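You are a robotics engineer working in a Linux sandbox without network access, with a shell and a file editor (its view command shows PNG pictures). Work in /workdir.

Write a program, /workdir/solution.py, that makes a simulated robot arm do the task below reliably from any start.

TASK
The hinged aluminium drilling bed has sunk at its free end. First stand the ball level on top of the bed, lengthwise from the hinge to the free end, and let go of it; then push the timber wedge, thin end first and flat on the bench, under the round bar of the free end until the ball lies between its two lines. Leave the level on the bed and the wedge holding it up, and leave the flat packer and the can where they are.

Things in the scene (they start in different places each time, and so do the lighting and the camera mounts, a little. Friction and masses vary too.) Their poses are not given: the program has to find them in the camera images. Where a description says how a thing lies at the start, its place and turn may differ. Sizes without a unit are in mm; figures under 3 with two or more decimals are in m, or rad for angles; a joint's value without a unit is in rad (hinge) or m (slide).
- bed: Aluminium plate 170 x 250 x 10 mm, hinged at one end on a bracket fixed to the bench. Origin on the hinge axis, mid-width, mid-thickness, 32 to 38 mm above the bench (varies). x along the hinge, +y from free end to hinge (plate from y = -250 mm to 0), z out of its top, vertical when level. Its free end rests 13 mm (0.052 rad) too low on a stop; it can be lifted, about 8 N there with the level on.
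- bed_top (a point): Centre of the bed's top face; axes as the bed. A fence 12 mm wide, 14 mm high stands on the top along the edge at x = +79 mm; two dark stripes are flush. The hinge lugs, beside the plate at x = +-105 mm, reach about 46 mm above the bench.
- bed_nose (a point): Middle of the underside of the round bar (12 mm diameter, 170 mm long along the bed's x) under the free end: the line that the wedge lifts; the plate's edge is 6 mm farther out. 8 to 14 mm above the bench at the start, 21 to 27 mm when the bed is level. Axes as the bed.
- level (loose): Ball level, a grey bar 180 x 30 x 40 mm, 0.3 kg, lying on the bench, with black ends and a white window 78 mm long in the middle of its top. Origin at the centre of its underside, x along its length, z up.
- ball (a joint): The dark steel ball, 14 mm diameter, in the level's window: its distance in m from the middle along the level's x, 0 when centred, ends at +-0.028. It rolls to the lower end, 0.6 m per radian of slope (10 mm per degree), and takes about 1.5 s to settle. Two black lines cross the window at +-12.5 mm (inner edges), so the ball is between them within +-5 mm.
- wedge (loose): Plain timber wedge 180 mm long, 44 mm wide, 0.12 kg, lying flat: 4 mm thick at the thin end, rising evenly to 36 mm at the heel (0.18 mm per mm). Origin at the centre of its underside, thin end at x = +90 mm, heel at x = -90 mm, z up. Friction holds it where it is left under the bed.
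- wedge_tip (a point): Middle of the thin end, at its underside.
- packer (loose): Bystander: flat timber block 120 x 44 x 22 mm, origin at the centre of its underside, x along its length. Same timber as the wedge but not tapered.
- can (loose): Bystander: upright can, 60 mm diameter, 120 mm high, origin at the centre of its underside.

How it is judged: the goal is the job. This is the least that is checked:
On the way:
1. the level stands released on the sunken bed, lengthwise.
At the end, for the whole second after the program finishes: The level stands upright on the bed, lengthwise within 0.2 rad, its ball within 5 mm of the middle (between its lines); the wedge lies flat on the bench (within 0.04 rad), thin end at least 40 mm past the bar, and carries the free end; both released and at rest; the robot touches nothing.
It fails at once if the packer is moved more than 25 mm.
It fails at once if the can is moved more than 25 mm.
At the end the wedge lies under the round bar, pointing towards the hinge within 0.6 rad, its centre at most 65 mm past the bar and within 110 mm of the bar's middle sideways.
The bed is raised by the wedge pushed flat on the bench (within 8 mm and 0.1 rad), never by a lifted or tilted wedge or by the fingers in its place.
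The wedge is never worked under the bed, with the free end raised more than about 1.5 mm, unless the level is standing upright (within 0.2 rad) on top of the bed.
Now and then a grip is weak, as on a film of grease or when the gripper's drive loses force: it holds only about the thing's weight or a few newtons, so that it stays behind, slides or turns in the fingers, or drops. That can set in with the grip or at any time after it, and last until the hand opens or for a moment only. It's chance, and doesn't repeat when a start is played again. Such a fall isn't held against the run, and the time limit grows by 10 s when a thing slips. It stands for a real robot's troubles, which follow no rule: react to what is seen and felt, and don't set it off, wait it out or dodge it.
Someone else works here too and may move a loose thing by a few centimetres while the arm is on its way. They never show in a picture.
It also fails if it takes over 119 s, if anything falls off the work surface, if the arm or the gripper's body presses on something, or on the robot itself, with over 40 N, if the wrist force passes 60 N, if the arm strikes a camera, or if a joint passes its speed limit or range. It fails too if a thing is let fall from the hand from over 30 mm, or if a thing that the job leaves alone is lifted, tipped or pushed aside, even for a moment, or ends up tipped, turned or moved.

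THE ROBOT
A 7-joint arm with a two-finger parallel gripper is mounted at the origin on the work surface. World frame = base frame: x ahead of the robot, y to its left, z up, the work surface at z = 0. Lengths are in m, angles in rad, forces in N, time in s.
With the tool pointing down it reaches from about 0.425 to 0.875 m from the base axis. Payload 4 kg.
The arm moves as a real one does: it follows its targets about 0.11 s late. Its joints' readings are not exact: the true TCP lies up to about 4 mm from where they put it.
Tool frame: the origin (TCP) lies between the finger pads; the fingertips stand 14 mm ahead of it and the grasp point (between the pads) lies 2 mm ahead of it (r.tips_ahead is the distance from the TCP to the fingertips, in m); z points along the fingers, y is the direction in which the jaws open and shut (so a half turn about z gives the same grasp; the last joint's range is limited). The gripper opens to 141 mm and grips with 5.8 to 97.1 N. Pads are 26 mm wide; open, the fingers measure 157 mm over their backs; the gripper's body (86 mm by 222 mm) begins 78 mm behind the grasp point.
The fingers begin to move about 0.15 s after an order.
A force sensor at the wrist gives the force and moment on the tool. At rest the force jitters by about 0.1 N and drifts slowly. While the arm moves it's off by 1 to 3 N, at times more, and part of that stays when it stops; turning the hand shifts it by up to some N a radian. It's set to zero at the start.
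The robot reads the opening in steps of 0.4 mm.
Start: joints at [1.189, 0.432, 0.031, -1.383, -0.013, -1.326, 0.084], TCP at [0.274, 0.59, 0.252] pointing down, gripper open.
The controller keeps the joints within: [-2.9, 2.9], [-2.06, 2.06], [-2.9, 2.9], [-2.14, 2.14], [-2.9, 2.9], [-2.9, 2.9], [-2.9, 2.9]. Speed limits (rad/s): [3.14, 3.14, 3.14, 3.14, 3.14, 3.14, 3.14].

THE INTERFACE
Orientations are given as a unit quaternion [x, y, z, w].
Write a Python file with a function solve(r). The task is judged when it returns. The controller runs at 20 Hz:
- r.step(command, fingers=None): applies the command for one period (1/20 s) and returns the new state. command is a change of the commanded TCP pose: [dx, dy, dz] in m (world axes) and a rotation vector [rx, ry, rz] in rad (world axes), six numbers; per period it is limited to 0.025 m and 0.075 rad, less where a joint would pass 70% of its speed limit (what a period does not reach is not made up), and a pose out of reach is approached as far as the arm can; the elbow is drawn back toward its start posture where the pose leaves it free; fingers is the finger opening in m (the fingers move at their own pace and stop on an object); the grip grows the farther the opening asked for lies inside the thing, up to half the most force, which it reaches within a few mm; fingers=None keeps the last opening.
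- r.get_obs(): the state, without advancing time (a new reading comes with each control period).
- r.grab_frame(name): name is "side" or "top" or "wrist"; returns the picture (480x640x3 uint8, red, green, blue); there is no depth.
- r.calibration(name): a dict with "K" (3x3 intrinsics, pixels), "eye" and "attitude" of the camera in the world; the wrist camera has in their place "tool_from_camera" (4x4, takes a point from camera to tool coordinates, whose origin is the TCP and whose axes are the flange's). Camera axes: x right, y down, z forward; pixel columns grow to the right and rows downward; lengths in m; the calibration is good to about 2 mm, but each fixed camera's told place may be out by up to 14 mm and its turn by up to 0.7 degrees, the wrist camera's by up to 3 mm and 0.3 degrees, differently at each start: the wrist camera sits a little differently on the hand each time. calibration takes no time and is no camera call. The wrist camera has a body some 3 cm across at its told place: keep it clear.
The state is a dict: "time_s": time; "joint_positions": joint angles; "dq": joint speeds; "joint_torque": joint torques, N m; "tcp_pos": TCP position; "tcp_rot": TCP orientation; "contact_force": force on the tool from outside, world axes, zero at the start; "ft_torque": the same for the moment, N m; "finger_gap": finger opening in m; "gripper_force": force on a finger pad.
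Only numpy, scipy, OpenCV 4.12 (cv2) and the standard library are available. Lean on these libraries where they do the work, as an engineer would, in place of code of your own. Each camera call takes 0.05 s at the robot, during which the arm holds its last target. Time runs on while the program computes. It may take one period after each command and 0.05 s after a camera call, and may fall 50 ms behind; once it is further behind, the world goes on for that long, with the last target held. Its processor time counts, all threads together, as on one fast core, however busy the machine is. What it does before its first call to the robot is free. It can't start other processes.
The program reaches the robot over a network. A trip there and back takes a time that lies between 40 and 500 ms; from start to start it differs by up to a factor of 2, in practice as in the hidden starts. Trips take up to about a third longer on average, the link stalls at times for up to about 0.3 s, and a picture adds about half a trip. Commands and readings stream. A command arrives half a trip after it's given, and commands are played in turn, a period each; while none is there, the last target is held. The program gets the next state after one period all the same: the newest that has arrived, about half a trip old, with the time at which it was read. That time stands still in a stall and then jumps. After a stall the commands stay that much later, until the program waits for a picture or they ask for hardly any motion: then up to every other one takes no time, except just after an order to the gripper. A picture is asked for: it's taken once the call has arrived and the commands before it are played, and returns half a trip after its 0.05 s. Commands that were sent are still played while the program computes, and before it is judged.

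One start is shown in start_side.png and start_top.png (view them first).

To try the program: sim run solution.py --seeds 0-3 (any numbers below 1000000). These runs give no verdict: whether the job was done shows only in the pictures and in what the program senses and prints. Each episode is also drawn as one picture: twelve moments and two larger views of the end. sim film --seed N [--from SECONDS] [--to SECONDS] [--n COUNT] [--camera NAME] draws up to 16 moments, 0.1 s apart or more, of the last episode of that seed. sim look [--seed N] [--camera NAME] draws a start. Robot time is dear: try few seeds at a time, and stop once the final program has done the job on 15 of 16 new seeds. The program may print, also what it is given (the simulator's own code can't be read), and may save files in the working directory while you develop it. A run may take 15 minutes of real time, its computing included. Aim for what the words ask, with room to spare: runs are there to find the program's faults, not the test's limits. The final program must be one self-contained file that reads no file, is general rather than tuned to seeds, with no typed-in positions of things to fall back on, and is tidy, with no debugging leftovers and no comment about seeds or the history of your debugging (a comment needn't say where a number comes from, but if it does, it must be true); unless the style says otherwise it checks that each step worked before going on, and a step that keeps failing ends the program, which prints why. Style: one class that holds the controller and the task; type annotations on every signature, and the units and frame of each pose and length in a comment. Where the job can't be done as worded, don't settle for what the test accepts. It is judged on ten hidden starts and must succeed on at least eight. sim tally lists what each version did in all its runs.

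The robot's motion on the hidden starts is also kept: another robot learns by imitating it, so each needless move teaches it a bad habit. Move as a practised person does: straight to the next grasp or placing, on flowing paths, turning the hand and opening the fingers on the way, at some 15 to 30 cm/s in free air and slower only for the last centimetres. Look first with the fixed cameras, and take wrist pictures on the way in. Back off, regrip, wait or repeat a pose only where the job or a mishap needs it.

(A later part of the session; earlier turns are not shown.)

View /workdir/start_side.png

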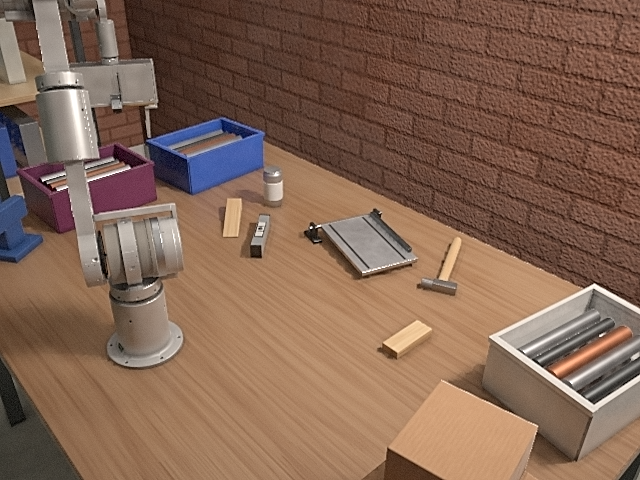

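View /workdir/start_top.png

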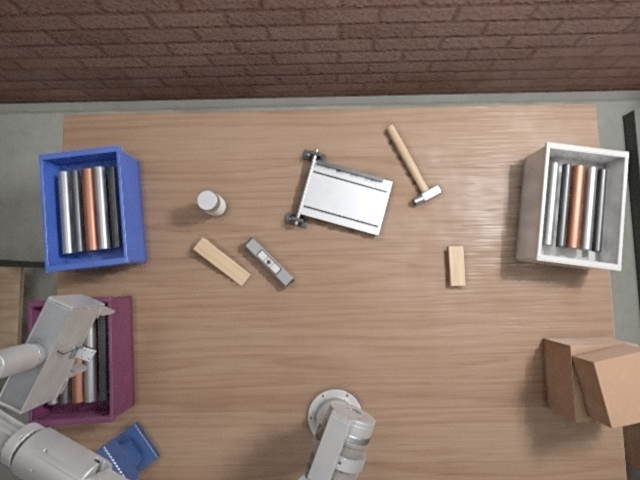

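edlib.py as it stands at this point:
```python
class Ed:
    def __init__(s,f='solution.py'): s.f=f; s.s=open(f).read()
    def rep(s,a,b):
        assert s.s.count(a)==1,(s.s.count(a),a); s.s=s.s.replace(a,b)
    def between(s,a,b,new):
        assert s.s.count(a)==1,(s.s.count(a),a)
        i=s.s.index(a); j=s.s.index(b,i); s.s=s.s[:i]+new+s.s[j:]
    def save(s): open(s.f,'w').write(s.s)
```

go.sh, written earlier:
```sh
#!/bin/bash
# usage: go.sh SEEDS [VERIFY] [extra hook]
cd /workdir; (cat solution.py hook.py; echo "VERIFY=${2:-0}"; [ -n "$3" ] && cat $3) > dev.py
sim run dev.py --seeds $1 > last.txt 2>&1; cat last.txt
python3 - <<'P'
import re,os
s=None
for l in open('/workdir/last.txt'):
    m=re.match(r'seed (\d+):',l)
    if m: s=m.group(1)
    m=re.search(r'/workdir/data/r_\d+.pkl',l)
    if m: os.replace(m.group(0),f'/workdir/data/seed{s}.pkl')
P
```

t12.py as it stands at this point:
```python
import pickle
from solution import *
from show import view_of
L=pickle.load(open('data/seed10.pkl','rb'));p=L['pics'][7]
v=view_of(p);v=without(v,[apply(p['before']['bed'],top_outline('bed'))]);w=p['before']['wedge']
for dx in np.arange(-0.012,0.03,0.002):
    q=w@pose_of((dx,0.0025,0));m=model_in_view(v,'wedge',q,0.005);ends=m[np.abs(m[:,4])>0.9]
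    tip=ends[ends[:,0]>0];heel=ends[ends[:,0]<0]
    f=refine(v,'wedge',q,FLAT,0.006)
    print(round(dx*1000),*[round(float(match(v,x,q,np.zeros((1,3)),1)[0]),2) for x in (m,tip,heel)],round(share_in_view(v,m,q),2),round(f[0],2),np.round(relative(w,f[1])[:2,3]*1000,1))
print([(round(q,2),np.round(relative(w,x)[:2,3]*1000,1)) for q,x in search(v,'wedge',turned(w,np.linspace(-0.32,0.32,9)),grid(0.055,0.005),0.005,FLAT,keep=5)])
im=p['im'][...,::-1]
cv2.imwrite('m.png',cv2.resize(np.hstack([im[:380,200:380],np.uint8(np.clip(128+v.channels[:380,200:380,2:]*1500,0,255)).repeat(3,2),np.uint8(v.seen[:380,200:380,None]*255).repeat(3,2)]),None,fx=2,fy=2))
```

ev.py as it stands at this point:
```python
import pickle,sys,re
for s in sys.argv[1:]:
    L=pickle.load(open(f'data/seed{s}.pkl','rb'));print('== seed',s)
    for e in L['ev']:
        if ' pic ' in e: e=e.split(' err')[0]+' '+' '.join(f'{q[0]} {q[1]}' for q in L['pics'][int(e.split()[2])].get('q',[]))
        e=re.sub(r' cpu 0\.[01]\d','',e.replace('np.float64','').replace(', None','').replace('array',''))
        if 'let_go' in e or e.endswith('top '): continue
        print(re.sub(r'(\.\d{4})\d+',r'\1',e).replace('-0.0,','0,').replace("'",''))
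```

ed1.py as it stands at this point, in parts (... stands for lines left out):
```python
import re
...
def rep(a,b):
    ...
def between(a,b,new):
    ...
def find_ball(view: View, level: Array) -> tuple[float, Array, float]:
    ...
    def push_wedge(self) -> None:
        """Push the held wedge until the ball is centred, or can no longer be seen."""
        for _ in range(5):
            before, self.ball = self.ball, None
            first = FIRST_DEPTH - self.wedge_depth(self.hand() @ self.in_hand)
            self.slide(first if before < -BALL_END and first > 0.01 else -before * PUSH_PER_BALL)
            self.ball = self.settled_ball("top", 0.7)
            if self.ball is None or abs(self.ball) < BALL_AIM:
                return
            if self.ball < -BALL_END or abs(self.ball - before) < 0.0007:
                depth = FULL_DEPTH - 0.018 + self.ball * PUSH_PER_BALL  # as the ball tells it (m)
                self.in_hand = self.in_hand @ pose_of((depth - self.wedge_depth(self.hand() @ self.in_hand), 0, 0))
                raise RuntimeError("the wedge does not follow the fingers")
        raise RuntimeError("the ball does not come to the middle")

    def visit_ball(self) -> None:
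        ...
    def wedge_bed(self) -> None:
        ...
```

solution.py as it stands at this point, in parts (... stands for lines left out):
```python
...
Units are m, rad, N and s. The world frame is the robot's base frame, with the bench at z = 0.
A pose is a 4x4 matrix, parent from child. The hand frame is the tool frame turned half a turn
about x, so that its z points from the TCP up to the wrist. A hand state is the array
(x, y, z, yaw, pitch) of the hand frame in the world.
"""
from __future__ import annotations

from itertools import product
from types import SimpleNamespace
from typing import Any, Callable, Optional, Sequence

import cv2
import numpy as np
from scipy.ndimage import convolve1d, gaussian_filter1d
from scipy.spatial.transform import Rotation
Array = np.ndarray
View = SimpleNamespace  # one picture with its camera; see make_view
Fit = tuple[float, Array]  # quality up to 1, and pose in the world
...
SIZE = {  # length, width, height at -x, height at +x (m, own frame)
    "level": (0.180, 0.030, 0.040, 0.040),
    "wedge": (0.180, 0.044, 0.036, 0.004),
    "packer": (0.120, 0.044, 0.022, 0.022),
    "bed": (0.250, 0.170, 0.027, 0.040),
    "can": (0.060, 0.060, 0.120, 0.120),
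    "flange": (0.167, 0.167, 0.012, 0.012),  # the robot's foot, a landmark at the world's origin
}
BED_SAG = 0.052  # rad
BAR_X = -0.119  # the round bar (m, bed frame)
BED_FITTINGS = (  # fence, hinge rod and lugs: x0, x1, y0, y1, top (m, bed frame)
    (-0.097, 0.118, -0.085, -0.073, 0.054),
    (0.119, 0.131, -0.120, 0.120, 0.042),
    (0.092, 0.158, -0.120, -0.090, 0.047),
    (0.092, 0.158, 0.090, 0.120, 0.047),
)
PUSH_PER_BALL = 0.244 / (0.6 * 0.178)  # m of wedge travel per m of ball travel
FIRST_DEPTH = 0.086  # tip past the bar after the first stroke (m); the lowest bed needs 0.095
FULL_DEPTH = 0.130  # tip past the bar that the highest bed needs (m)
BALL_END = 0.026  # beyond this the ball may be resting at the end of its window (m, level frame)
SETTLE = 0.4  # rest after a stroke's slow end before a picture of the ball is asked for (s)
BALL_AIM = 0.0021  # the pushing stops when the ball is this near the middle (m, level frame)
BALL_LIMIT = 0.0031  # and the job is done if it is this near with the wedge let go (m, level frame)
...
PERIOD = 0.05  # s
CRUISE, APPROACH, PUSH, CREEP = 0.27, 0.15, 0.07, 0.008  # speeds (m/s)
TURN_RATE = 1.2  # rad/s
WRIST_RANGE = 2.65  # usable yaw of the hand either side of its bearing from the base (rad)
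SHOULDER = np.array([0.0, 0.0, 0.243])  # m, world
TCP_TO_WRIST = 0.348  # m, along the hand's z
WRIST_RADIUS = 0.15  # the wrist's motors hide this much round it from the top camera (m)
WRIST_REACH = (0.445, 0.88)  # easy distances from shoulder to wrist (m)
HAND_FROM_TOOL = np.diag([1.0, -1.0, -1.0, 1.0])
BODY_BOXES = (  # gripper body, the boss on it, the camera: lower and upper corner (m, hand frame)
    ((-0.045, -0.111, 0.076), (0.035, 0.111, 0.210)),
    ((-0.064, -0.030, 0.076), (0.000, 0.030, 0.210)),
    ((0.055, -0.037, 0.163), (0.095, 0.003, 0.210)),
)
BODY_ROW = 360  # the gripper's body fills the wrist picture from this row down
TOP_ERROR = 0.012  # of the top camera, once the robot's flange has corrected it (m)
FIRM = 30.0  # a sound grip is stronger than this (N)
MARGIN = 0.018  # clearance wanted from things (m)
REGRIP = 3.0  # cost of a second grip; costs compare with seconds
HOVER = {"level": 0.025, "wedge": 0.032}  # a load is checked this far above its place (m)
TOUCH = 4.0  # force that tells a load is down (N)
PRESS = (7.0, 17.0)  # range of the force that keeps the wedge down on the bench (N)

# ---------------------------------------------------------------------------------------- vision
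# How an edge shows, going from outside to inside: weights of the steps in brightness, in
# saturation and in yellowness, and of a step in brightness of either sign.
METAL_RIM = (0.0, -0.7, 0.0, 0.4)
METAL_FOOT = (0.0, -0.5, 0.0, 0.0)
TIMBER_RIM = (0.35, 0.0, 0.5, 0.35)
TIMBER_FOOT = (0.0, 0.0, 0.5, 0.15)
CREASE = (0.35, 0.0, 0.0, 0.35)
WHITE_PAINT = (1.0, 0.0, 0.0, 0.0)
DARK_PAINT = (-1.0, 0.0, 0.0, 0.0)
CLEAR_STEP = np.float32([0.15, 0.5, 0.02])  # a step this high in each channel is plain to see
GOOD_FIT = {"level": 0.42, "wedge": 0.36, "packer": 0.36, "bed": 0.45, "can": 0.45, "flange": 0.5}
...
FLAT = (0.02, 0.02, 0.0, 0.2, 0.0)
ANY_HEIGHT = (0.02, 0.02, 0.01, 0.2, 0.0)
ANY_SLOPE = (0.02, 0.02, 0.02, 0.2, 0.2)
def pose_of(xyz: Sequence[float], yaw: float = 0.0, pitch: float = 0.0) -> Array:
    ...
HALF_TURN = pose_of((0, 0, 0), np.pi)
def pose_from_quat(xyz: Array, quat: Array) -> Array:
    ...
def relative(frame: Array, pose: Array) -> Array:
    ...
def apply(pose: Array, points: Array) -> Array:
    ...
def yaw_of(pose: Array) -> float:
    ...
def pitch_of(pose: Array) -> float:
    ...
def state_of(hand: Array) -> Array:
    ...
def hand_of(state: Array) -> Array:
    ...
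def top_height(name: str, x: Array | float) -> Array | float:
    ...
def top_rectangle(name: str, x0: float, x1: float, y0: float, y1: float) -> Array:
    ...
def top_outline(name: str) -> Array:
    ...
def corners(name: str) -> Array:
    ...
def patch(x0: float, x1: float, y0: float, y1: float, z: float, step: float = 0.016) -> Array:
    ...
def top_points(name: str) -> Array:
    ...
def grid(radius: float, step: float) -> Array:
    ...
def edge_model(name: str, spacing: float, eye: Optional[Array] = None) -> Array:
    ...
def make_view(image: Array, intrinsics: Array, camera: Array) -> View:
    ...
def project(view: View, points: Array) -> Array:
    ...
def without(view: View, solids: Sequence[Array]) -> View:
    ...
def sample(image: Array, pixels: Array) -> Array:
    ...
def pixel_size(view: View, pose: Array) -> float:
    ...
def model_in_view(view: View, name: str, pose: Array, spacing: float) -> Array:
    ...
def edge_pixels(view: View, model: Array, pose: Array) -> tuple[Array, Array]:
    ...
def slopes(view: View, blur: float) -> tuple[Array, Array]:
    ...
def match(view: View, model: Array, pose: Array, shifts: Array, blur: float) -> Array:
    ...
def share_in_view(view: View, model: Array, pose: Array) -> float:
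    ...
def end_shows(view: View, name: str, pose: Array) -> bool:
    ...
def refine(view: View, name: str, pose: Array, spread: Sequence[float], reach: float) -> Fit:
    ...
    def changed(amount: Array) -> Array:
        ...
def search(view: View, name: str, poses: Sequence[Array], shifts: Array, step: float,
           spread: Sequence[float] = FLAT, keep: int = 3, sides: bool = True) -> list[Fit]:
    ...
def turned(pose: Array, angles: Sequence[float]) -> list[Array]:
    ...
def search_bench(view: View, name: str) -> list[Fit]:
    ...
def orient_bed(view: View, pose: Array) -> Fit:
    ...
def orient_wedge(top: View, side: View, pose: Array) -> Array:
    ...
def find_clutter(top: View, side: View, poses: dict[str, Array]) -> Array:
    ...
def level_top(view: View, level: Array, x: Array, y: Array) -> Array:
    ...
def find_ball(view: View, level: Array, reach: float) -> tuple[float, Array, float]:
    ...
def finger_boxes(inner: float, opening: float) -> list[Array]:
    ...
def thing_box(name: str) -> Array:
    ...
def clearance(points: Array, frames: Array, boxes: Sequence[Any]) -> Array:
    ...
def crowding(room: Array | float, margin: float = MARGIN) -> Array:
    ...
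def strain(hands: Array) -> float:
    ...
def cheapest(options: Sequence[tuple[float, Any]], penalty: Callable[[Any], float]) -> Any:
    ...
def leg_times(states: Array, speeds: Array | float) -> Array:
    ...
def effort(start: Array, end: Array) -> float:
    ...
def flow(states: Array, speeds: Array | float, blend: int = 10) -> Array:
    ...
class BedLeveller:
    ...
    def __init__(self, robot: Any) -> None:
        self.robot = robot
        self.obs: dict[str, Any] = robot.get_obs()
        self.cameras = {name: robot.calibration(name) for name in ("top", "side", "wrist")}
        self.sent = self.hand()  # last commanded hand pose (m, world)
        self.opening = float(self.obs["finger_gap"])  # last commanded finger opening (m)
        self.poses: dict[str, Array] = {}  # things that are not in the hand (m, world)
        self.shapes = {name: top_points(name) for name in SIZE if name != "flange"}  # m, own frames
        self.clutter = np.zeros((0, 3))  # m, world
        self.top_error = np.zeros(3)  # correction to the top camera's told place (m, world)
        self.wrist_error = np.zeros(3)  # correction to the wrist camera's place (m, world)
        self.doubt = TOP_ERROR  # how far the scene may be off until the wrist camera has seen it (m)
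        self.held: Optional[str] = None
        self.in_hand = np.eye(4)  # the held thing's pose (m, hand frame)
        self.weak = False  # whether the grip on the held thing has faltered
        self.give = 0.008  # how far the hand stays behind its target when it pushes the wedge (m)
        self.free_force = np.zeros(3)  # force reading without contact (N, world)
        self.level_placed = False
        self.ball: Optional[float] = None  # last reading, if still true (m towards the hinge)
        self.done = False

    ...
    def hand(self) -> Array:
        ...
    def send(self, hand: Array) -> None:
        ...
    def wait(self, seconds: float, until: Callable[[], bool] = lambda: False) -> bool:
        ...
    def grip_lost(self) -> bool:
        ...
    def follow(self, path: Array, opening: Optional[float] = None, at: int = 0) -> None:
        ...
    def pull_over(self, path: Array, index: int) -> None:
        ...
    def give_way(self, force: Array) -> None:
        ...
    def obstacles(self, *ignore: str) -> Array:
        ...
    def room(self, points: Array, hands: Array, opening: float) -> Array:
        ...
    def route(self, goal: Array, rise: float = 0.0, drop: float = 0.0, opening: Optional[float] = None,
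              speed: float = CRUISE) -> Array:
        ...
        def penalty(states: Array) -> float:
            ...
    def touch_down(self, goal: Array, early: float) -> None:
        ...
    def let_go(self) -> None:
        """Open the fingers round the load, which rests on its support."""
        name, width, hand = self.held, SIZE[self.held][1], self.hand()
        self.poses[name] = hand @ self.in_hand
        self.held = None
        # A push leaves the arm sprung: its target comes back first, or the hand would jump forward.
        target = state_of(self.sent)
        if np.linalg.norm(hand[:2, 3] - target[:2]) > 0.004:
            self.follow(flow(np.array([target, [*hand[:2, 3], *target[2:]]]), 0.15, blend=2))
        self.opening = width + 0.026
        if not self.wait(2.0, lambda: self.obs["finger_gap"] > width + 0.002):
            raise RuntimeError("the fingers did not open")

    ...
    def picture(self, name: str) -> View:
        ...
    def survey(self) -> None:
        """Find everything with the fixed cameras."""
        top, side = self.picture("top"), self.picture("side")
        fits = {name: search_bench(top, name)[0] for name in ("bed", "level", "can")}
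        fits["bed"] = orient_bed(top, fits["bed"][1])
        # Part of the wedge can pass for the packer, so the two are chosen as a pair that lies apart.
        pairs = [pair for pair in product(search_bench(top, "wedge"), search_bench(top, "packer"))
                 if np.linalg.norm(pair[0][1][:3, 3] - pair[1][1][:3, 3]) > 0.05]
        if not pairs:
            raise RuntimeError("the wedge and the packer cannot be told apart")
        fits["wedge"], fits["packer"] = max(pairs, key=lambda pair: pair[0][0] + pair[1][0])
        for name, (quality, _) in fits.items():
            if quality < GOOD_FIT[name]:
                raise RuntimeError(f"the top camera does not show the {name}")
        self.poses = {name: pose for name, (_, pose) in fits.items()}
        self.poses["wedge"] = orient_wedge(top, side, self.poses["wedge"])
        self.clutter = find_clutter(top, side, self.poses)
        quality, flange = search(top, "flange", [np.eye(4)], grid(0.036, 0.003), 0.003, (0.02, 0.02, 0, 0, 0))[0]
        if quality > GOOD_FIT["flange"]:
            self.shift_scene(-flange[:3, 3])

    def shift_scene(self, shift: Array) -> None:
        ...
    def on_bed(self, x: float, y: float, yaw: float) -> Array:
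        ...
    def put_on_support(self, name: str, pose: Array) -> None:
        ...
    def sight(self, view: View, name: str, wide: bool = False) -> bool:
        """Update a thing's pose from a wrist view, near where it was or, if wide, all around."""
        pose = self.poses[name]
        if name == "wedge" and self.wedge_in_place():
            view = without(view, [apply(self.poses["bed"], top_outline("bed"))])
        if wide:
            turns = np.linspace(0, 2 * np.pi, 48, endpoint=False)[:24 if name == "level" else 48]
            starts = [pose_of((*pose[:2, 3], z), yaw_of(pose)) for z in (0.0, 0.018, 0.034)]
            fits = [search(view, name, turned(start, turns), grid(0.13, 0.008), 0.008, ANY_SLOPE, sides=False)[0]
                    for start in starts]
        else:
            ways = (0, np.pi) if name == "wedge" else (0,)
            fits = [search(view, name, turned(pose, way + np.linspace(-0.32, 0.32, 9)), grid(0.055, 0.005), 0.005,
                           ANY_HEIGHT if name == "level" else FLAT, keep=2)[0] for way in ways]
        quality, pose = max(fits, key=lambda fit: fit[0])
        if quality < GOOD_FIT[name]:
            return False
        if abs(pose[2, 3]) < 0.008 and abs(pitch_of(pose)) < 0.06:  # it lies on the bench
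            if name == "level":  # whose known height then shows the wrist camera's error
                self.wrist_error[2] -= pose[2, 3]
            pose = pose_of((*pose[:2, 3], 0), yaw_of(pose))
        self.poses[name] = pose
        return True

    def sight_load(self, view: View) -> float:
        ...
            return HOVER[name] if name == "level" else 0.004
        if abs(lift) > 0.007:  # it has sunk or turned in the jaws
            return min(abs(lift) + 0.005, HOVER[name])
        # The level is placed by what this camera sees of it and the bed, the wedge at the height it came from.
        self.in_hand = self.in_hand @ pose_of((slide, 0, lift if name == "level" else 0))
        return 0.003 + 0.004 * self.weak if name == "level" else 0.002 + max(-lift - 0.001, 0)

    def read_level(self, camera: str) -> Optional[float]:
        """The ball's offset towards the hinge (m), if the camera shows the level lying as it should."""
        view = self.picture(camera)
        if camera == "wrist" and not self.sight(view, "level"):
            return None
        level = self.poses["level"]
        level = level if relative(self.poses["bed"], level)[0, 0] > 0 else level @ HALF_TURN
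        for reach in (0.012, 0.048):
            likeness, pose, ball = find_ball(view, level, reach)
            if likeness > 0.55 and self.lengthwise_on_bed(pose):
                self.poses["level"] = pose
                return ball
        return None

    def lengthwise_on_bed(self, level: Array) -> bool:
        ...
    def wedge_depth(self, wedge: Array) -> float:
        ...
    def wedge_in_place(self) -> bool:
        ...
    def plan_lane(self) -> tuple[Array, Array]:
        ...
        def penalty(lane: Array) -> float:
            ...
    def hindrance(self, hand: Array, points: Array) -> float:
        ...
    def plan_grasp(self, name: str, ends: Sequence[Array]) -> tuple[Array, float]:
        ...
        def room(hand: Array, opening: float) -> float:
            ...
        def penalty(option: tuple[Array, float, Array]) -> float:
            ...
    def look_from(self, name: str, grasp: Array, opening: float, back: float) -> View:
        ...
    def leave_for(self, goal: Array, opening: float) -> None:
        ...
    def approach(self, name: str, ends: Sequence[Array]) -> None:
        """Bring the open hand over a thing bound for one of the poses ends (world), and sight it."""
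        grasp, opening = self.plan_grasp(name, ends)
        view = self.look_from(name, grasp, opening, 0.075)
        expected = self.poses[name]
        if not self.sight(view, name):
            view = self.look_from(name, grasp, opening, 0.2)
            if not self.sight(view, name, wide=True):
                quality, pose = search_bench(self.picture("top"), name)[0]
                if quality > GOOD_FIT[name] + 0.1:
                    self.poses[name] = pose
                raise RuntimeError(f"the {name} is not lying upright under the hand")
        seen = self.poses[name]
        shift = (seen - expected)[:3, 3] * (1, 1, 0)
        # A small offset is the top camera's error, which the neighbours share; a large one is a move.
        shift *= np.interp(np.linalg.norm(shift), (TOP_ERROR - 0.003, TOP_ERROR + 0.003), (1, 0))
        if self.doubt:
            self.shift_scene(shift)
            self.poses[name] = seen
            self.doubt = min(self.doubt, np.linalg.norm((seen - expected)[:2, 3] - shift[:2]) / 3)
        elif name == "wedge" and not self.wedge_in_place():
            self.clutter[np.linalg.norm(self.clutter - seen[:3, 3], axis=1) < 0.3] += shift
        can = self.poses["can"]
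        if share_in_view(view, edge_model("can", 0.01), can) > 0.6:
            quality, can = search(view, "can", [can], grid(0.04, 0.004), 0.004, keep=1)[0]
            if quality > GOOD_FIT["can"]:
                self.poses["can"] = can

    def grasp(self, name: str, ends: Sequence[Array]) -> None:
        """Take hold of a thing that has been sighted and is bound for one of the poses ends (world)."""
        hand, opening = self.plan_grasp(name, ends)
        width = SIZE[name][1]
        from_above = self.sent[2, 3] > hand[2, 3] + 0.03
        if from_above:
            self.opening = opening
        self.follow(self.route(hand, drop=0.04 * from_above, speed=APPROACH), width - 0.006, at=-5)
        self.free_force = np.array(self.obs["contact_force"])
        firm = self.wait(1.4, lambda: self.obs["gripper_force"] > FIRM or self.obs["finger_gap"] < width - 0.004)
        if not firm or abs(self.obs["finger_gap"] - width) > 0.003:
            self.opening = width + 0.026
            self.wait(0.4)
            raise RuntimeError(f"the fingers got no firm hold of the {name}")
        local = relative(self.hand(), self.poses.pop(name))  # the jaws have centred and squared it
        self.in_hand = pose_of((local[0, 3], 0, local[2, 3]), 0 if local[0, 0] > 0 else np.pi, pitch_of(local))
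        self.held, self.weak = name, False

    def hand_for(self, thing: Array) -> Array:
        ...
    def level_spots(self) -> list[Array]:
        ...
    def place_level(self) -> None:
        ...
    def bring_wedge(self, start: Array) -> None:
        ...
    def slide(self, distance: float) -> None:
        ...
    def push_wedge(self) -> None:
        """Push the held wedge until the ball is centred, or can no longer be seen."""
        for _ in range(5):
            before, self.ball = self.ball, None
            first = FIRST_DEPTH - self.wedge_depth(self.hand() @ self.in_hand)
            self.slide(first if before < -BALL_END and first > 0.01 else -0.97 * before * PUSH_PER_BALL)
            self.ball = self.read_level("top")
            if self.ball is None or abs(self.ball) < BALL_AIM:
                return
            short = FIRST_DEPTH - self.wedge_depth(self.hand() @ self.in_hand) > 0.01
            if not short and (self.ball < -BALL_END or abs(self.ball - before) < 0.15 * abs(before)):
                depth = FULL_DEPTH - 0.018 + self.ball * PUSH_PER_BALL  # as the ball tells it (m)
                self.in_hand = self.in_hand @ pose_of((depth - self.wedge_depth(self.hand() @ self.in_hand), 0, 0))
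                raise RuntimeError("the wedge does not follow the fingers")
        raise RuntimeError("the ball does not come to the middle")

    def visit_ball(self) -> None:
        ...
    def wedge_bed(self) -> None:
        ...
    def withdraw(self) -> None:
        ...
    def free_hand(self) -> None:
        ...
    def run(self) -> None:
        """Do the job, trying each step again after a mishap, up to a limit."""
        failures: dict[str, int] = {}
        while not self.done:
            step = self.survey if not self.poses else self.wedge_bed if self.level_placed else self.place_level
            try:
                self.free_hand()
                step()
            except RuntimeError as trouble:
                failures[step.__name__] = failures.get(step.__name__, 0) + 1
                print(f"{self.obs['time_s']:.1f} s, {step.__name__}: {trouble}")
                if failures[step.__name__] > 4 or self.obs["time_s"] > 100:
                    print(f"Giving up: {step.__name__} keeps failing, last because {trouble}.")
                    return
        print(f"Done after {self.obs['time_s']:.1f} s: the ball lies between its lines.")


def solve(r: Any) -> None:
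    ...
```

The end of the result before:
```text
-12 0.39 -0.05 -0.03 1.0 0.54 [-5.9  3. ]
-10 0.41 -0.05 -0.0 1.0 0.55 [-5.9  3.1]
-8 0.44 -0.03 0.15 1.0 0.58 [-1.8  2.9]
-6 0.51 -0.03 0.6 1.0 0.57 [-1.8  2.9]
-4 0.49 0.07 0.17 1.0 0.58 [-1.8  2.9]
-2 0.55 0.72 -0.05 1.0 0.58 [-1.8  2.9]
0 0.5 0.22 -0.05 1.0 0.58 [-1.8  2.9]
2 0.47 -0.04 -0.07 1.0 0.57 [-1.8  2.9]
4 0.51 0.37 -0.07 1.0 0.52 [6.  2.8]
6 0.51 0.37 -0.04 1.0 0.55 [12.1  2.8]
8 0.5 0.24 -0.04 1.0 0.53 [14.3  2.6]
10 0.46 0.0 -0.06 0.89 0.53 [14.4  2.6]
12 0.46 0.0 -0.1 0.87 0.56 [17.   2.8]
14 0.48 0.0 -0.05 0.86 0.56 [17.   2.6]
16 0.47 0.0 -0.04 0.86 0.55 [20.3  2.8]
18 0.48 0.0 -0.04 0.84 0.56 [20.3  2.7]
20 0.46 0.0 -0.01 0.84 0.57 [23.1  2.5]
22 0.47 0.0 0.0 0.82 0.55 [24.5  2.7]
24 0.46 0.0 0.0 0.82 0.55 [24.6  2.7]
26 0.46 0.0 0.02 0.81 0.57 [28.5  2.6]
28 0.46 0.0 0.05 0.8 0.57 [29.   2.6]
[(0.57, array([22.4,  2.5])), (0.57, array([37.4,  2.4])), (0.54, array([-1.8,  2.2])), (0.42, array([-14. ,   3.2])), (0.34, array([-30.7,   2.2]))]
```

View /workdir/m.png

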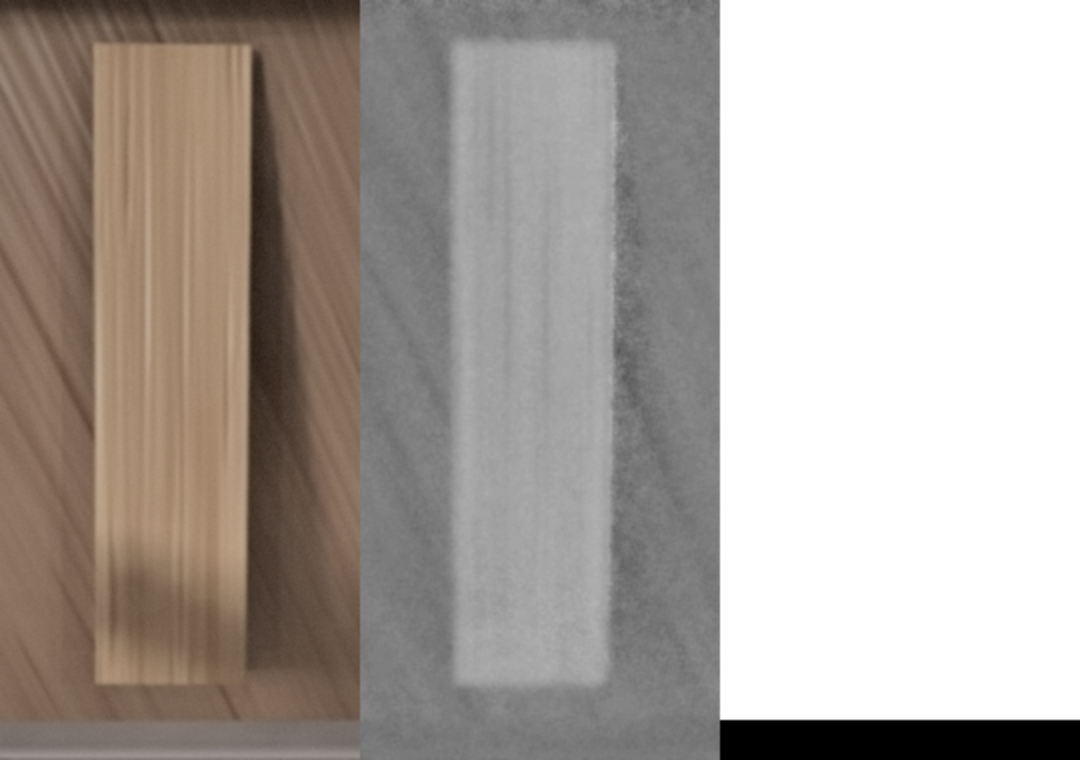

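```bash
cd /workdir && cat > t13.py <<'E'
import pickle,re,glob,os,numpy as np
L=pickle.load(open('data/seed10.pkl','rb'))
for s in L['steps']:
    if 15.5<s['time_s']<24.6 and round(s['time_s']*20)%4==0: print(round(s['time_s'],2),s['phase'],round(s['gripper_force'],1),s['finger_gap'],np.round(s['contact_force'],1),np.round(s['ft_torque'],2),round(s['tcp_pos'][2]*1000,1))
for f in sorted(glob.glob('data/seed*.pkl'),key=os.path.getmtime)[-6:]:
    L=pickle.load(open(f,'rb'));print(f,[re.sub(r'cpu.*|\(\[.*|, None','',e[7:].replace('np.float64','').replace('array','')) for e in L['ev'] if 'slide' in e or 'read_level' in e])
E
python3 t13.py
```

```text
15.61 grasp 0.0 0.08238999999999999 [ 1.3  0.8 -0. ] [-0.    0.22  0.01] 23.4
15.62 grasp 0.0 0.08008 [ 1.3  0.9 -0.1] [-0.01  0.22  0.01] 23.3
15.8 grasp 0.0 0.055055 [ 1.6  1.  -0.3] [-0.01  0.21  0.01] 22.5
16.18  48.5 0.04389 [ 1.3  0.8 -0.8] [0.02 0.24 0.01] 22.2
16.38  48.5 0.04389 [ 1.3  1.  -1.5] [-0.02  0.32  0.02] 23.1
16.61  48.5 0.04389 [ 0.7  1.8 -1.7] [-0.03  0.35  0.  ] 35.2
16.78  48.5 0.04389 [ 1.8  2.8 -1. ] [0.01 0.29 0.02] 63.6
17.18  48.5 0.04389 [1.4 1.6 1.3] [-0.03  0.3   0.02] 109.6
17.39  48.5 0.04389 [1.5 0.6 0.3] [-0.07  0.29  0.01] 110.7
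17.58  48.5 0.04389 [ 1.7  0.3 -2.6] [-0.09  0.3   0.01] 110.7
17.82  48.5 0.04389 [1.5 1.  0.8] [-0.11  0.27  0.01] 110.6
17.99  48.5 0.04389 [ 2.8  0.7 -0.5] [-0.09  0.23  0.01] 110.9
18.02  48.5 0.04389 [ 2.1  1.4 -0.3] [-0.09  0.2   0.01] 110.8
18.21  48.5 0.04389 [ 2.2 -1.2 -1.5] [-0.18  0.24 -0.  ] 110.5
18.41  48.5 0.04389 [ 0.6  1.7 -1.7] [-0.18  0.24  0.01] 111.3
18.57  48.5 0.04389 [-0.4  1.9 -2. ] [-0.1   0.21  0.01] 111.5
18.62  48.5 0.04389 [ 0.4  0.6 -3.8] [-0.2   0.21  0.02] 111.6
18.79  48.5 0.04389 [-0.7  0.9 -3.4] [-0.21  0.19  0.  ] 111.7
18.98  48.5 0.04389 [ 0.3  0.4 -2. ] [-0.21  0.18  0.  ] 111.9
19.18  48.5 0.04389 [-1.1  0.7 -2.2] [-0.22  0.14  0.  ] 110.9
19.59  48.5 0.04389 [-0.3  1.  -1.3] [-0.23  0.14 -0.  ] 73.1
19.62  48.5 0.04389 [-0.2 -0.1 -1.5] [-0.22  0.13 -0.01] 70.0
20.18 touch_down 25.3 0.04389 [ 0.1  0.1 -0.8] [-0.16  0.08  0.  ] 54.5
20.41 touch_down 25.3 0.04389 [-0.  -0.2 -0.6] [-0.2   0.09 -0.01] 54.1
20.61 touch_down 25.3 0.04389 [ 0.3 -0.7 -0.2] [-0.19  0.1  -0.01] 49.3
20.81 touch_down 25.3 0.04389 [ 0.2 -0.5 -1.4] [-0.18  0.11 -0.01] 40.2
21.01 touch_down 25.3 0.04389 [-0.  -0.2 -0.7] [-0.18  0.1   0.01] 37.8
21.22 touch_down 25.3 0.04389 [-0.1 -0.4 -0.7] [-0.19  0.09  0.01] 36.2
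21.41 touch_down 25.3 0.04389 [-0.2 -0.1 -0.6] [-0.18  0.1  -0.02] 34.9
21.61 touch_down 25.3 0.04389 [-0.3  0.  -0.8] [-0.19  0.12  0.  ] 33.6
22.0 touch_down 25.3 0.04389 [-0.1 -0.4 -0.6] [-0.17  0.11  0.01] 31.2
22.2 touch_down 25.3 0.04389 [ 0.  -0.4 -0.8] [-0.18  0.1  -0.  ] 30.0
22.23 touch_down 25.3 0.04389 [ 0.  -0.1 -0.8] [-0.19  0.11 -0.  ] 29.8
22.81 touch_down 25.3 0.04389 [-0.1 -0.3  2.2] [-0.14  0.12 -0.01] 26.6
23.01 touch_down 25.3 0.04389 [-0.1 -0.2  2.3] [-0.15  0.12 -0.  ] 25.3
23.19 touch_down 25.3 0.04389 [ 0.1 -0.4  2.2] [-0.15  0.12  0.  ] 24.1
23.41 touch_down 25.3 0.04389 [-0.2 -0.4  2.2] [-0.14  0.11 -0.  ] 22.7
23.6 touch_down 25.3 0.04389 [ 0.1 -0.4  2.3] [-0.14  0.12 -0.01] 21.5
23.8 touch_down 25.3 0.04389 [-0.  -0.1  2.1] [-0.14  0.11  0.  ] 20.2
23.99 touch_down 25.3 0.04389 [ 0.  -0.3  2.2] [-0.14  0.12 -0.02] 19.0
24.21 touch_down 25.3 0.04389 [-0.1 -0.3  2.2] [-0.13  0.11 -0.01] 17.6
24.39 let_go 25.3 0.04389 [ 0.1 -0.4  2.2] [-0.13  0.12 -0.03] 16.5
data/seed8.pkl ['read_level (-27.75) ', "slide (107.3, 'depth', 81.9, ", 'read_level (-8.0) ', "slide (17.7, 'depth', 98.7, ", 'read_level (-1.25) ', 'read_level (-2.0) ', 'read_level (-1.5) ']
data/seed12.pkl ['read_level (-27.25) ', "slide (107.8, 'depth', 80.6, ", 'read_level (-9.0) ', "slide (19.9, 'depth', 99.6, ", 'read_level (-1.25) ', 'read_level (-2.5) ', 'read_level (-1.25) ']
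data/seed0.pkl ['read_level (-28.75) ', "slide (108.1, 'depth', 75.5, ", 'read_level (-12.5) ', "slide (27.7, 'depth', 101.7, ", 'read_level (-0.25) ', 'read_level (-0.25) ', 'read_level (0.5) ']
data/seed10.pkl ['read_level (-28.0) ', 'read_level (-28.0) ', "slide (84.5, 'depth', 82.9, ", 'read_level (-27.0) ', "slide (28.3, 'depth', 83.6, ", 'read_level (-14.75) ', "slide (32.7, 'depth', 114.7, ", 'read_level (-1.5) ', 'read_level (-1.5) ', 'read_level (-1.0) ']
data/seed13.pkl ['read_level (-28.5) ', "slide (107.1, 'depth', 79.5, ", 'read_level (-19.5) ', "slide (43.2, 'depth', 121.1, ", 'read_level (-0.25) ', 'read_level (0.25) ', 'read_level (0.25) ']
data/seed25.pkl ['read_level (-27.75) ', "slide (109.9, 'depth', 88.1, ", 'read_level (-10.75) ', "slide (23.8, 'depth', 111.1, ", 'read_level (-0.5) ', 'read_level (-0.5) ', 'read_level (-0.75) ']
```

```bash
cd /workdir && cat > t14.py <<'E'
import pickle,glob,os,numpy as np,collections
for f in sorted(glob.glob('data/seed*.pkl'),key=os.path.getmtime):
    L=pickle.load(open(f,'rb'))
    c=collections.Counter((s['held'][0],round(s['gripper_force'])) for s in L['steps'] if s['held'])
    print(f[5:],dict(sorted(c.items())))
E
python3 t14.py
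```

```text
seed1.pkl {('l', 48): 49, ('l', 49): 28, ('w', 49): 184}
seed2.pkl {('l', 43): 1, ('l', 49): 95, ('w', 49): 226}
seed3.pkl {('l', 48): 68, ('w', 49): 240}
seed24.pkl {('l', 48): 67, ('w', 48): 165}
seed5.pkl {('l', 49): 67, ('w', 49): 182}
seed14.pkl {('l', 20): 1, ('l', 29): 1, ('l', 48): 39, ('l', 49): 108, ('w', 49): 239}
seed28.pkl {('l', 48): 62, ('l', 49): 2, ('w', 49): 289}
seed42.pkl {('l', 48): 69, ('w', 49): 233}
seed33.pkl {('l', 49): 61, ('w', 15): 2, ('w', 36): 1, ('w', 49): 185}
seed7.pkl {('l', 48): 62, ('w', 49): 178}
seed6.pkl {('l', 49): 63, ('w', 49): 159}
seed9.pkl {('l', 48): 70, ('w', 48): 218}
seed11.pkl {('l', 0): 2, ('l', 7): 11, ('l', 12): 1, ('l', 49): 62, ('w', 5): 4, ('w', 9): 1, ('w', 27): 1, ('w', 49): 218}
seed8.pkl {('l', 49): 62, ('w', 49): 170}
seed12.pkl {('l', 49): 71, ('w', 49): 199}
seed0.pkl {('l', 48): 71, ('w', 48): 210}
seed10.pkl {('l', 48): 69, ('w', 25): 82, ('w', 49): 194}
seed13.pkl {('l', 48): 79, ('l', 49): 1, ('w', 48): 5, ('w', 49): 198}
seed25.pkl {('l', 49): 77, ('w', 49): 205}
```

```bash
cd /workdir && cat > e20.py <<'E'
from edlib import Ed
e=Ed()
e.rep("FIRM = 30.0 ","FIRM = 38.0 ")
e.rep("""        self.poses[name] = hand @ self.in_hand
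        self.held = None
""","""        self.put_on_support(name, hand @ self.in_hand)
        self.held = None
""")
e.between("        if wide:\n            turns","        if quality < GOOD_FIT[name]:\n            return False",'''        if wide:
            turns = np.linspace(0, 2 * np.pi, 48, endpoint=False)[:24 if name == "level" else 48]
            starts = [turned(pose_of((*pose[:2, 3], z), yaw_of(pose)), turns) for z in (0.0, 0.018, 0.034)]
            found = [search(view, name, poses, grid(0.13, 0.008), 0.008, ANY_SLOPE, sides=False)
                     for poses in starts]
        else:
            ways, spread = ((0, np.pi), FLAT) if name == "wedge" else ((0,), ANY_HEIGHT)
            starts = [turned(pose, way + np.linspace(-0.32, 0.32, 9)) for way in ways]
            found = [search(view, name, poses, grid(0.055, 0.005), 0.005, spread, keep=2) for poses in starts]
        quality, pose = max(chain(*found), key=lambda fit: fit[0] + 0.1 * end_shows(view, name, fit[1]))
''')
e.rep("from itertools import product","from itertools import chain, product")
e.rep("-0.97 * before * PUSH_PER_BALL","-before * PUSH_PER_BALL")
e.between("        seen = self.poses[name]\n        shift","        can = self.poses[\"can\"]",'''        if name not in self.sighted:
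            self.sighted.add(name)
            self.share_offset(name, expected)
''')
e.rep('''    def grasp(self, name: str, ends''','''    def share_offset(self, name: str, expected: Array) -> None:
        """Learn from a thing's offset, in its first wrist view, from the top camera's pose (world)."""
        seen = self.poses[name]
        offset = (seen - expected)[:3, 3] * (1, 1, 0)
        # A small offset is the top camera's error, which the neighbours share; a large one is a move.
        shift = offset * np.interp(np.linalg.norm(offset), (TOP_ERROR - 0.003, TOP_ERROR + 0.003), (1, 0))
        if name == "level":
            self.shift_scene(shift)
            self.poses[name] = seen
            self.doubt = min(self.doubt, np.linalg.norm(offset - shift) / 3)
        else:  # the bed has been seen from near by and stays where it is
            self.clutter[np.linalg.norm(self.clutter - seen[:3, 3], axis=1) < 0.3] += shift

    def grasp(self, name: str, ends''')
e.rep("        self.held: Optional[str] = None\n","        self.sighted: set[str] = set()  # things that the wrist camera has found\n        self.held: Optional[str] = None\n")
e.rep("failures[step.__name__] > 4 or self.obs[\"time_s\"] > 100","failures[step.__name__] >= TRIES or self.obs[\"time_s\"] > LAST_TRY")
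e.rep("PRESS = (7.0, 17.0)  # range of the force that keeps the wedge down on the bench (N)\n","PRESS = (7.0, 17.0)  # range of the force that keeps the wedge down on the bench (N)\nTRIES = 7  # of one step, before the program gives up\nLAST_TRY = 100.0  # no step is tried again after this time (s)\n")
e.save()
E
python3 e20.py && cat > hook_drop.py <<'E'
# fault injection: the fingers lose the load part of the way along a carry
_send=Dev.send
DROP={'n':0,'left':0,'done':set()}
def _plan(s):
    k=int(LOG['pics'][0]['im'].astype(int).sum())
    return {'level':WHEN_L[k%len(WHEN_L)],'wedge':WHEN_W[k%len(WHEN_W)]}
WHEN_L=(16,22,28); WHEN_W=(18,26,30)
def send(s,h):
    if s.held and s.held not in DROP['done'] and s.phase=='':
        DROP['n']+=1
        if DROP['n']==_plan(s)[s.held]:
            DROP['done'].add(s.held); DROP['left']=3; DROP['n']=0; s.say('INJECT',s.held,np.round(s.sent[:3,3]*1000))
    keep=s.opening
    if DROP['left']>0:
        DROP['left']-=1; s.opening=keep+0.03
    _send(s,h); s.opening=keep
Dev.send=send
E
./go.sh 15-17 0 hook_drop.py; python3 ev.py 15 16 17
```

```text
seed 15: ran (41.04 s, 1.1 s of it while the program computed)
  peaks (forces smoothed over 0.04 s; joint_speed as a share of its limit): {'wrist_N': 22.82, 'joint_speed': 0.5}
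  printed:
    17.8 s, wedge_bed: the grip on the wedge went weak
    Done after 39.6 s: the ball lies between its lines.
    /workdir/data/r_624506.pkl
seed 16: ran (13.03 s, 1.13 s of it while the program computed)
  peaks (forces smoothed over 0.04 s; joint_speed as a share of its limit): {'wrist_N': 4.58, 'joint_speed': 0.27}; upsets: ['level was moved 20 mm at 2.5 s']
  printed:
    7.5 s, place_level: the level slipped out of the fingers
    11.1 s, place_level: the level is not lying upright under the hand
    11.1 s, place_level: there is no room for the hand at the level
    11.1 s, place_level: there is no room for the hand at the level
    11.1 s, place_level: there is no room for the hand at the level
    11.1 s, place_level: there is no room for the hand at the level
    11.1 s, place_level: there is no room for the hand at the level
    Giving up: place_level keeps failing, last because there is no room for the hand at the level.
    /workdir/data/r_926261.pkl
seed 17: ran (29.37 s, 1.63 s of it while the program computed)
  peaks (forces smoothed over 0.04 s; joint_speed as a share of its limit): {'wrist_N': 4.54, 'joint_speed': 0.27}
  printed:
    6.4 s, place_level: the level slipped out of the fingers
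    10.8 s, place_level: the level slipped out of the fingers
    14.1 s, place_level: the level is not lying upright under the hand
    17.6 s, place_level: the level is not lying upright under the hand
    21.0 s, place_level: the level is not lying upright under the hand
    24.4 s, place_level: the level is not lying upright under the hand
    27.9 s, place_level: the level is not lying upright under the hand
    Giving up: place_level keeps failing, last because the level is not lying upright under the hand.
    /workdir/data/r_544079.pkl
seed 15 drawn, picture: /workdir/pics/film_37_15.png
seed 16 drawn, picture: /workdir/pics/film_37_16.png
seed 17 drawn, picture: /workdir/pics/film_37_17.png
3 run
== seed 15
  0.88 pic 1 side bed 0.85 level 0.78 can 0.78 wedge 0.67 packer 0.69 wedge 0.67 wedge 0.35 wedge 0.75 wedge 0.79 flange 0.81
  0.88 shift_scene [ 1.4 -0.4 -0. ]
  0.88 survey {bed: [602.5, 41.7, 0.0, 62.5, -0.0], level: [420.0, 156.9, 0.0, 167.3, -0.0], can: [612.6, 380.8, 0.0, -0.1, -0.0], wedge: [488.7, 469.3, 0.0, -52.5, -0.0], packer: [470.9, -356.0, 0.0, 154.8, -0.0]} cpu 2.38
  0.88 plan_grasp (level, [0.0, 0.0, 26.0, 180.0, -0.0], 0.1)
  0.88 route (45, zmax, (0.252), room, 0.063)
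  4.24 pic 2 wrist level 0.82
  4.24 sight (level, True, [416.9, 159.4, 0.0, 166.9, 0.0], moved, [3.5, -1.7, 0.0, -0.4, -0.0], werr, -1.3)
  4.24 shift_scene [-3.1  2.5  0. ]
  4.24 plan_grasp (level, [0, 0.0, 26.0, 180.0, -0.0], 0.1)
  4.24 route (23, zmax, (0.101), room, 0.035)
  6.19 grasp (0.0296, 48.5)
  6.19 route (38, zmax, (0.085), room, 0.021)
  7.54 INJECT level [544.  72.  84.]
  8.82 pic 3 wrist level 0.21 bed 0.81
  8.82 sight_load ([-1.3, 0.0, -26.6, 180.0, 0.2], [-1.3, 0.0, -26.6, 180.0, 0.2], 0.025)
  8.82 shift_scene [-6.3 -2.6 -0. ]
  8.82 touch_down (z-goal, 28.7, (0.025,), ([0., 0., 0.]), bedz, (-1.8))
  9.49 plan_lane [-229.0, 0.0, 1.8, 0, -0.0]
  9.49 plan_grasp (wedge, [0.0, 0.0, 22.9, 0.0, 8.6], 0.114) cpu 0.53
  9.49 route (50, zmax, (0.132), room, 0.011)
 12.74 pic 4 wrist wedge 0.74 wedge 0.47
 12.74 sight (wedge, True, [488.8, 469.0, 0.0, -53.2, 0.0], moved, [5.9, 7.4, 0.0, -0.7, -0.0], werr, -1.3)
 13.27 pic 5 top ball 0.5 ball 0.76
 13.27 read_level (-28.0) cpu 0.31
 13.27 plan_grasp (wedge, [0.0, 0.0, 22.9, 0.0, 8.6], 0.114) cpu 0.23
 13.27 route (24, zmax, (0.103), room, 0.021)
 15.38 grasp (0.0438, 48.6) cpu 0.34
 15.38 route (76, zmax, (0.146), room, 0.016) cpu 0.66
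 16.93 INJECT wedge [386. 211.  94.]
 17.83 touch_down (z-goal, 94.8, (0.015,), ([-0.1, -0.6, -1.5]), bedz, (-1.8))
 18.88 plan_lane [-229.0, 0.0, 1.8, 0, -0.0]
 18.88 plan_grasp (wedge, [-20.0, 0.0, 22.9, 0, 8.6], 0.114) cpu 0.35
 18.88 route (13, zmax, (0.121), room, 0.061)
 20.12 pic 6 wrist wedge 0.08 wedge 0.07
 20.12 sight (wedge, False, [390.0, 91.8, 0.0, 18.7, 0.0], moved, [0.0, 0.0, 0.0, 0.0, -0.0], werr, -1.3)
 20.12 route (20, zmax, (0.224), room, 0.069)
 21.63 pic 7 wrist wedge 0.68 wedge 0.68 wedge 0.68
 21.63 sight (wedge, True, [383.4, 159.0, 0.0, 13.4, 0.0], moved, [15.3, 65.8, 0.0, -5.3, -0.0], werr, -1.3) cpu 0.61
 21.63 plan_grasp (wedge, [-40.0, 0, 22.9, 0, 8.6], 0.114) cpu 0.27
 21.63 route (39, zmax, (0.224), room, 0.035)
 24.59 grasp (0.0438, 49.5) cpu 0.41
 24.59 route (56, zmax, (0.146), room, 0.016) cpu 0.32
 28.02 pic 8 wrist wedge 0.65
 28.02 sight_load ([42.2, 0.0, -17.2, 0.0, -8.7], [42.2, 0.0, -17.2, 0.0, -8.7], 0.002)
 29.52 touch_down (z-goal, 0, (0.002,), ([-0.7,  0.2,  5.6]), bedz, (-1.8))
 30.03 plan_grasp (wedge, [-71.0, 0.0, 22.9, 0, -8.6], 0.114)
 30.03 route (16, zmax, (0.023), room, 0.011)
 31.37 grasp (0.0438, 48.5)
 34.26 slide (106.7, depth, 86.2, ([-2.4, -6.5,  1.2]))
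 34.88 pic 9 top ball 0.78
 34.88 read_level (-8.0)
 36.86 slide (18.3, depth, 103.8, ([-4.2, -7.4,  8.4]))
 37.40 pic 10 top ball 0.79
 37.40 read_level (-0.75)
 39.58 pic 11 top ball 0.79
 39.58 read_level (-0.5)
== seed 16
  0.64 pic 1 side bed 0.87 level 0.8 can 0.73 wedge 0.76 packer 0.69 wedge 0.76 wedge 0.78 wedge 0.7 wedge 0.38 flange 0.82
  0.64 shift_scene [11.4 10.  -0. ]
  0.64 survey {bed: [604.6, -67.8, 0.0, 69.3, -0.0], level: [471.9, 223.4, 0.0, 97.2, -0.0], can: [610.1, 324.4, 0.0, -0.1, -0.0], wedge: [480.4, 433.2, 0.0, 161.6, -0.0], packer: [431.8, -415.2, 0.0, -12.4, -0.0]} cpu 2.17
  0.64 plan_grasp (level, [0.0, 0.0, 26.0, 0, -0.0], 0.1)
  0.64 route (46, zmax, (0.252), room, 0.066)
  3.83 pic 2 wrist level 0.84
  3.83 sight (level, True, [488.9, 217.7, 0.0, 97.2, 0.0], moved, [-7.8, -16.2, 0.0, 0.1, -0.0], werr, 0.2)
  3.83 shift_scene [ 0. -0.  0.]
  3.83 plan_grasp (level, [0.0, 0.0, 26.0, 0, -0.0], 0.1)
  3.83 route (23, zmax, (0.101), room, 0.03)
  5.73 grasp (0.0296, 48.5)
  5.73 route (42, zmax, (0.107), room, 0.022)
  6.47 INJECT level [502. 200. 105.]
  7.50 plan_grasp (level, [60.0, 0.0, 26.0, 0, -0.0], 0.1)
  7.50 route (21, zmax, (0.101), room, 0.034)
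  9.12 pic 3 wrist level 0.18
  9.12 sight (level, False, [565.5, 95.7, 0.0, 84.3, 0.0], moved, [0.0, 0.0, 0.0, 0, -0.0], werr, 0.2)
  9.12 route (20, zmax, (0.226), room, 0.047)
 10.57 pic 4 wrist level 0.3 level 0.36 level 0.24
 10.57 sight (level, False, [565.5, 95.7, 0.0, 84.3, 0.0], moved, [0.0, 0.0, 0.0, 0, -0.0], werr, 0.2) cpu 0.57
 11.06 pic 5 top level 0.54
== seed 17
  0.59 pic 1 side bed 0.85 level 0.77 can 0.76 wedge 0.69 packer 0.72 wedge 0.69 wedge 0.63 wedge 0.6 wedge 0.41 flange 0.77
  0.59 shift_scene [ 15.8 -10.8  -0. ]
  0.59 survey {bed: [650.6, -41.2, 0.0, 69.6, -0.0], level: [387.3, 267.4, 0.0, 45.3, -0.0], can: [568.3, 389.6, 0.0, -0.1, -0.0], wedge: [398.0, 431.1, 0.0, 39.7, -0.0], packer: [418.5, -374.0, 0.0, 179.3, -0.0]} cpu 2.34
  0.59 plan_grasp (level, [0, 0.0, 26.0, 0.0, -0.0], 0.1)
  0.59 route (40, zmax, (0.252), room, 0.066)
  3.50 pic 2 wrist level 0.87
  3.50 sight (level, True, [384.7, 271.1, 0.0, 45.4, 0.0], moved, [0.8, 4.4, 0.0, 0.1, -0.0], werr, -1.3)
  3.50 shift_scene [-2.6  3.6  0. ]
  3.50 plan_grasp (level, [0, 0.0, 26.0, 0.0, -0.0], 0.1)
  3.50 route (24, zmax, (0.101), room, 0.035)
  5.42 grasp (0.0296, 45.3)
  5.42 route (47, zmax, (0.104), room, 0.016)
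  6.42 plan_grasp (level, [0.0, 0.0, 26.0, 0, -0.0], 0.1)
  6.42 route (19, zmax, (0.101), room, 0.037)
  7.86 pic 3 wrist level 0.87
  7.86 sight (level, True, [402.8, 251.6, 0.0, 46.3, 0.0], moved, [0.1, -1.9, 0.0, -0.5, -0.0], werr, -2.3)
  7.86 plan_grasp (level, [0.0, 0, 26.0, 0.0, -0.0], 0.1)
  7.86 route (23, zmax, (0.101), room, 0.035)
  9.72 grasp (0.0296, 48.5)
  9.72 route (45, zmax, (0.104), room, 0.015)
  9.92 INJECT level [403. 251.  30.]
 10.85 plan_grasp (level, [0, 0.0, 26.0, 0, -0.0], 0.1)
 10.85 route (19, zmax, (0.101), room, 0.039)
 12.22 pic 4 wrist level 0.36
 12.22 sight (level, False, [445.5, 203.8, 0.0, 50.9, 0.0], moved, [0, 0.0, 0.0, 0, -0.0], werr, -2.3)
 12.22 route (20, zmax, (0.226), room, 0.059)
 13.67 pic 5 wrist level 0.35 level 0.22 level 0.34
 13.67 sight (level, False, [445.5, 203.8, 0.0, 50.9, 0.0], moved, [0, 0.0, 0.0, 0, -0.0], werr, -2.3) cpu 0.51
 14.13 pic 6 top level 0.51
 14.13 plan_grasp (level, [0, 0.0, 26.0, 0, -0.0], 0.1)
 14.13 route (20, zmax, (0.226), room, 0.059)
 15.75 pic 7 wrist level 0.35
 15.75 sight (level, False, [445.5, 203.8, 0.0, 50.9, 0.0], moved, [0, 0.0, 0.0, 0, -0.0], werr, -2.3)
 15.75 route (20, zmax, (0.226), room, 0.059)
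 17.14 pic 8 wrist level 0.39 level 0.27 level 0.34
 17.14 sight (level, False, [445.5, 203.8, 0.0, 50.9, 0.0], moved, [0, 0.0, 0.0, 0, -0.0], werr, -2.3) cpu 0.77
 17.62 pic 9 top level 0.51
 17.62 plan_grasp (level, [0, 0.0, 26.0, 0, -0.0], 0.1)
 17.62 route (20, zmax, (0.226), room, 0.059)
 19.12 pic 10 wrist level 0.35
 19.12 sight (level, False, [445.5, 203.8, 0.0, 50.9, 0.0], moved, [0, 0.0, 0.0, 0, -0.0], werr, -2.3)
 19.12 route (20, zmax, (0.226), room, 0.059)
 20.56 pic 11 wrist level 0.39 level 0.26 level 0.34
 20.56 sight (level, False, [445.5, 203.8, 0.0, 50.9, 0.0], moved, [0, 0.0, 0.0, 0, -0.0], werr, -2.3) cpu 0.56
 21.00 pic 12 top level 0.52
 21.00 plan_grasp (level, [0, 0.0, 26.0, 0, -0.0], 0.1)
 21.00 route (20, zmax, (0.226), room, 0.059)
 22.52 pic 13 wrist level 0.34
 22.52 sight (level, False, [445.5, 203.8, 0.0, 50.9, 0.0], moved, [0, 0.0, 0.0, 0, -0.0], werr, -2.3)
 22.52 route (20, zmax, (0.226), room, 0.059)
 23.97 pic 14 wrist level 0.25 level 0.29 level 0.34
 23.97 sight (level, False, [445.5, 203.8, 0.0, 50.9, 0.0], moved, [0, 0.0, 0.0, 0, -0.0], werr, -2.3) cpu 0.57
 24.44 pic 15 top level 0.52
 24.44 plan_grasp (level, [0, 0.0, 26.0, 0, -0.0], 0.1)
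 24.44 route (20, zmax, (0.226), room, 0.059)
 25.99 pic 16 wrist level 0.34
 25.99 sight (level, False, [445.5, 203.8, 0.0, 50.9, 0.0], moved, [0, 0.0, 0.0, 0, -0.0], werr, -2.3)
 25.99 route (20, zmax, (0.226), room, 0.059)
 27.39 pic 17 wrist level 0.39 level 0.26 level 0.35
 27.39 sight (level, False, [445.5, 203.8, 0.0, 50.9, 0.0], moved, [0, 0.0, 0.0, 0, -0.0], werr, -2.3) cpu 0.63
 27.88 pic 18 top level 0.52
```

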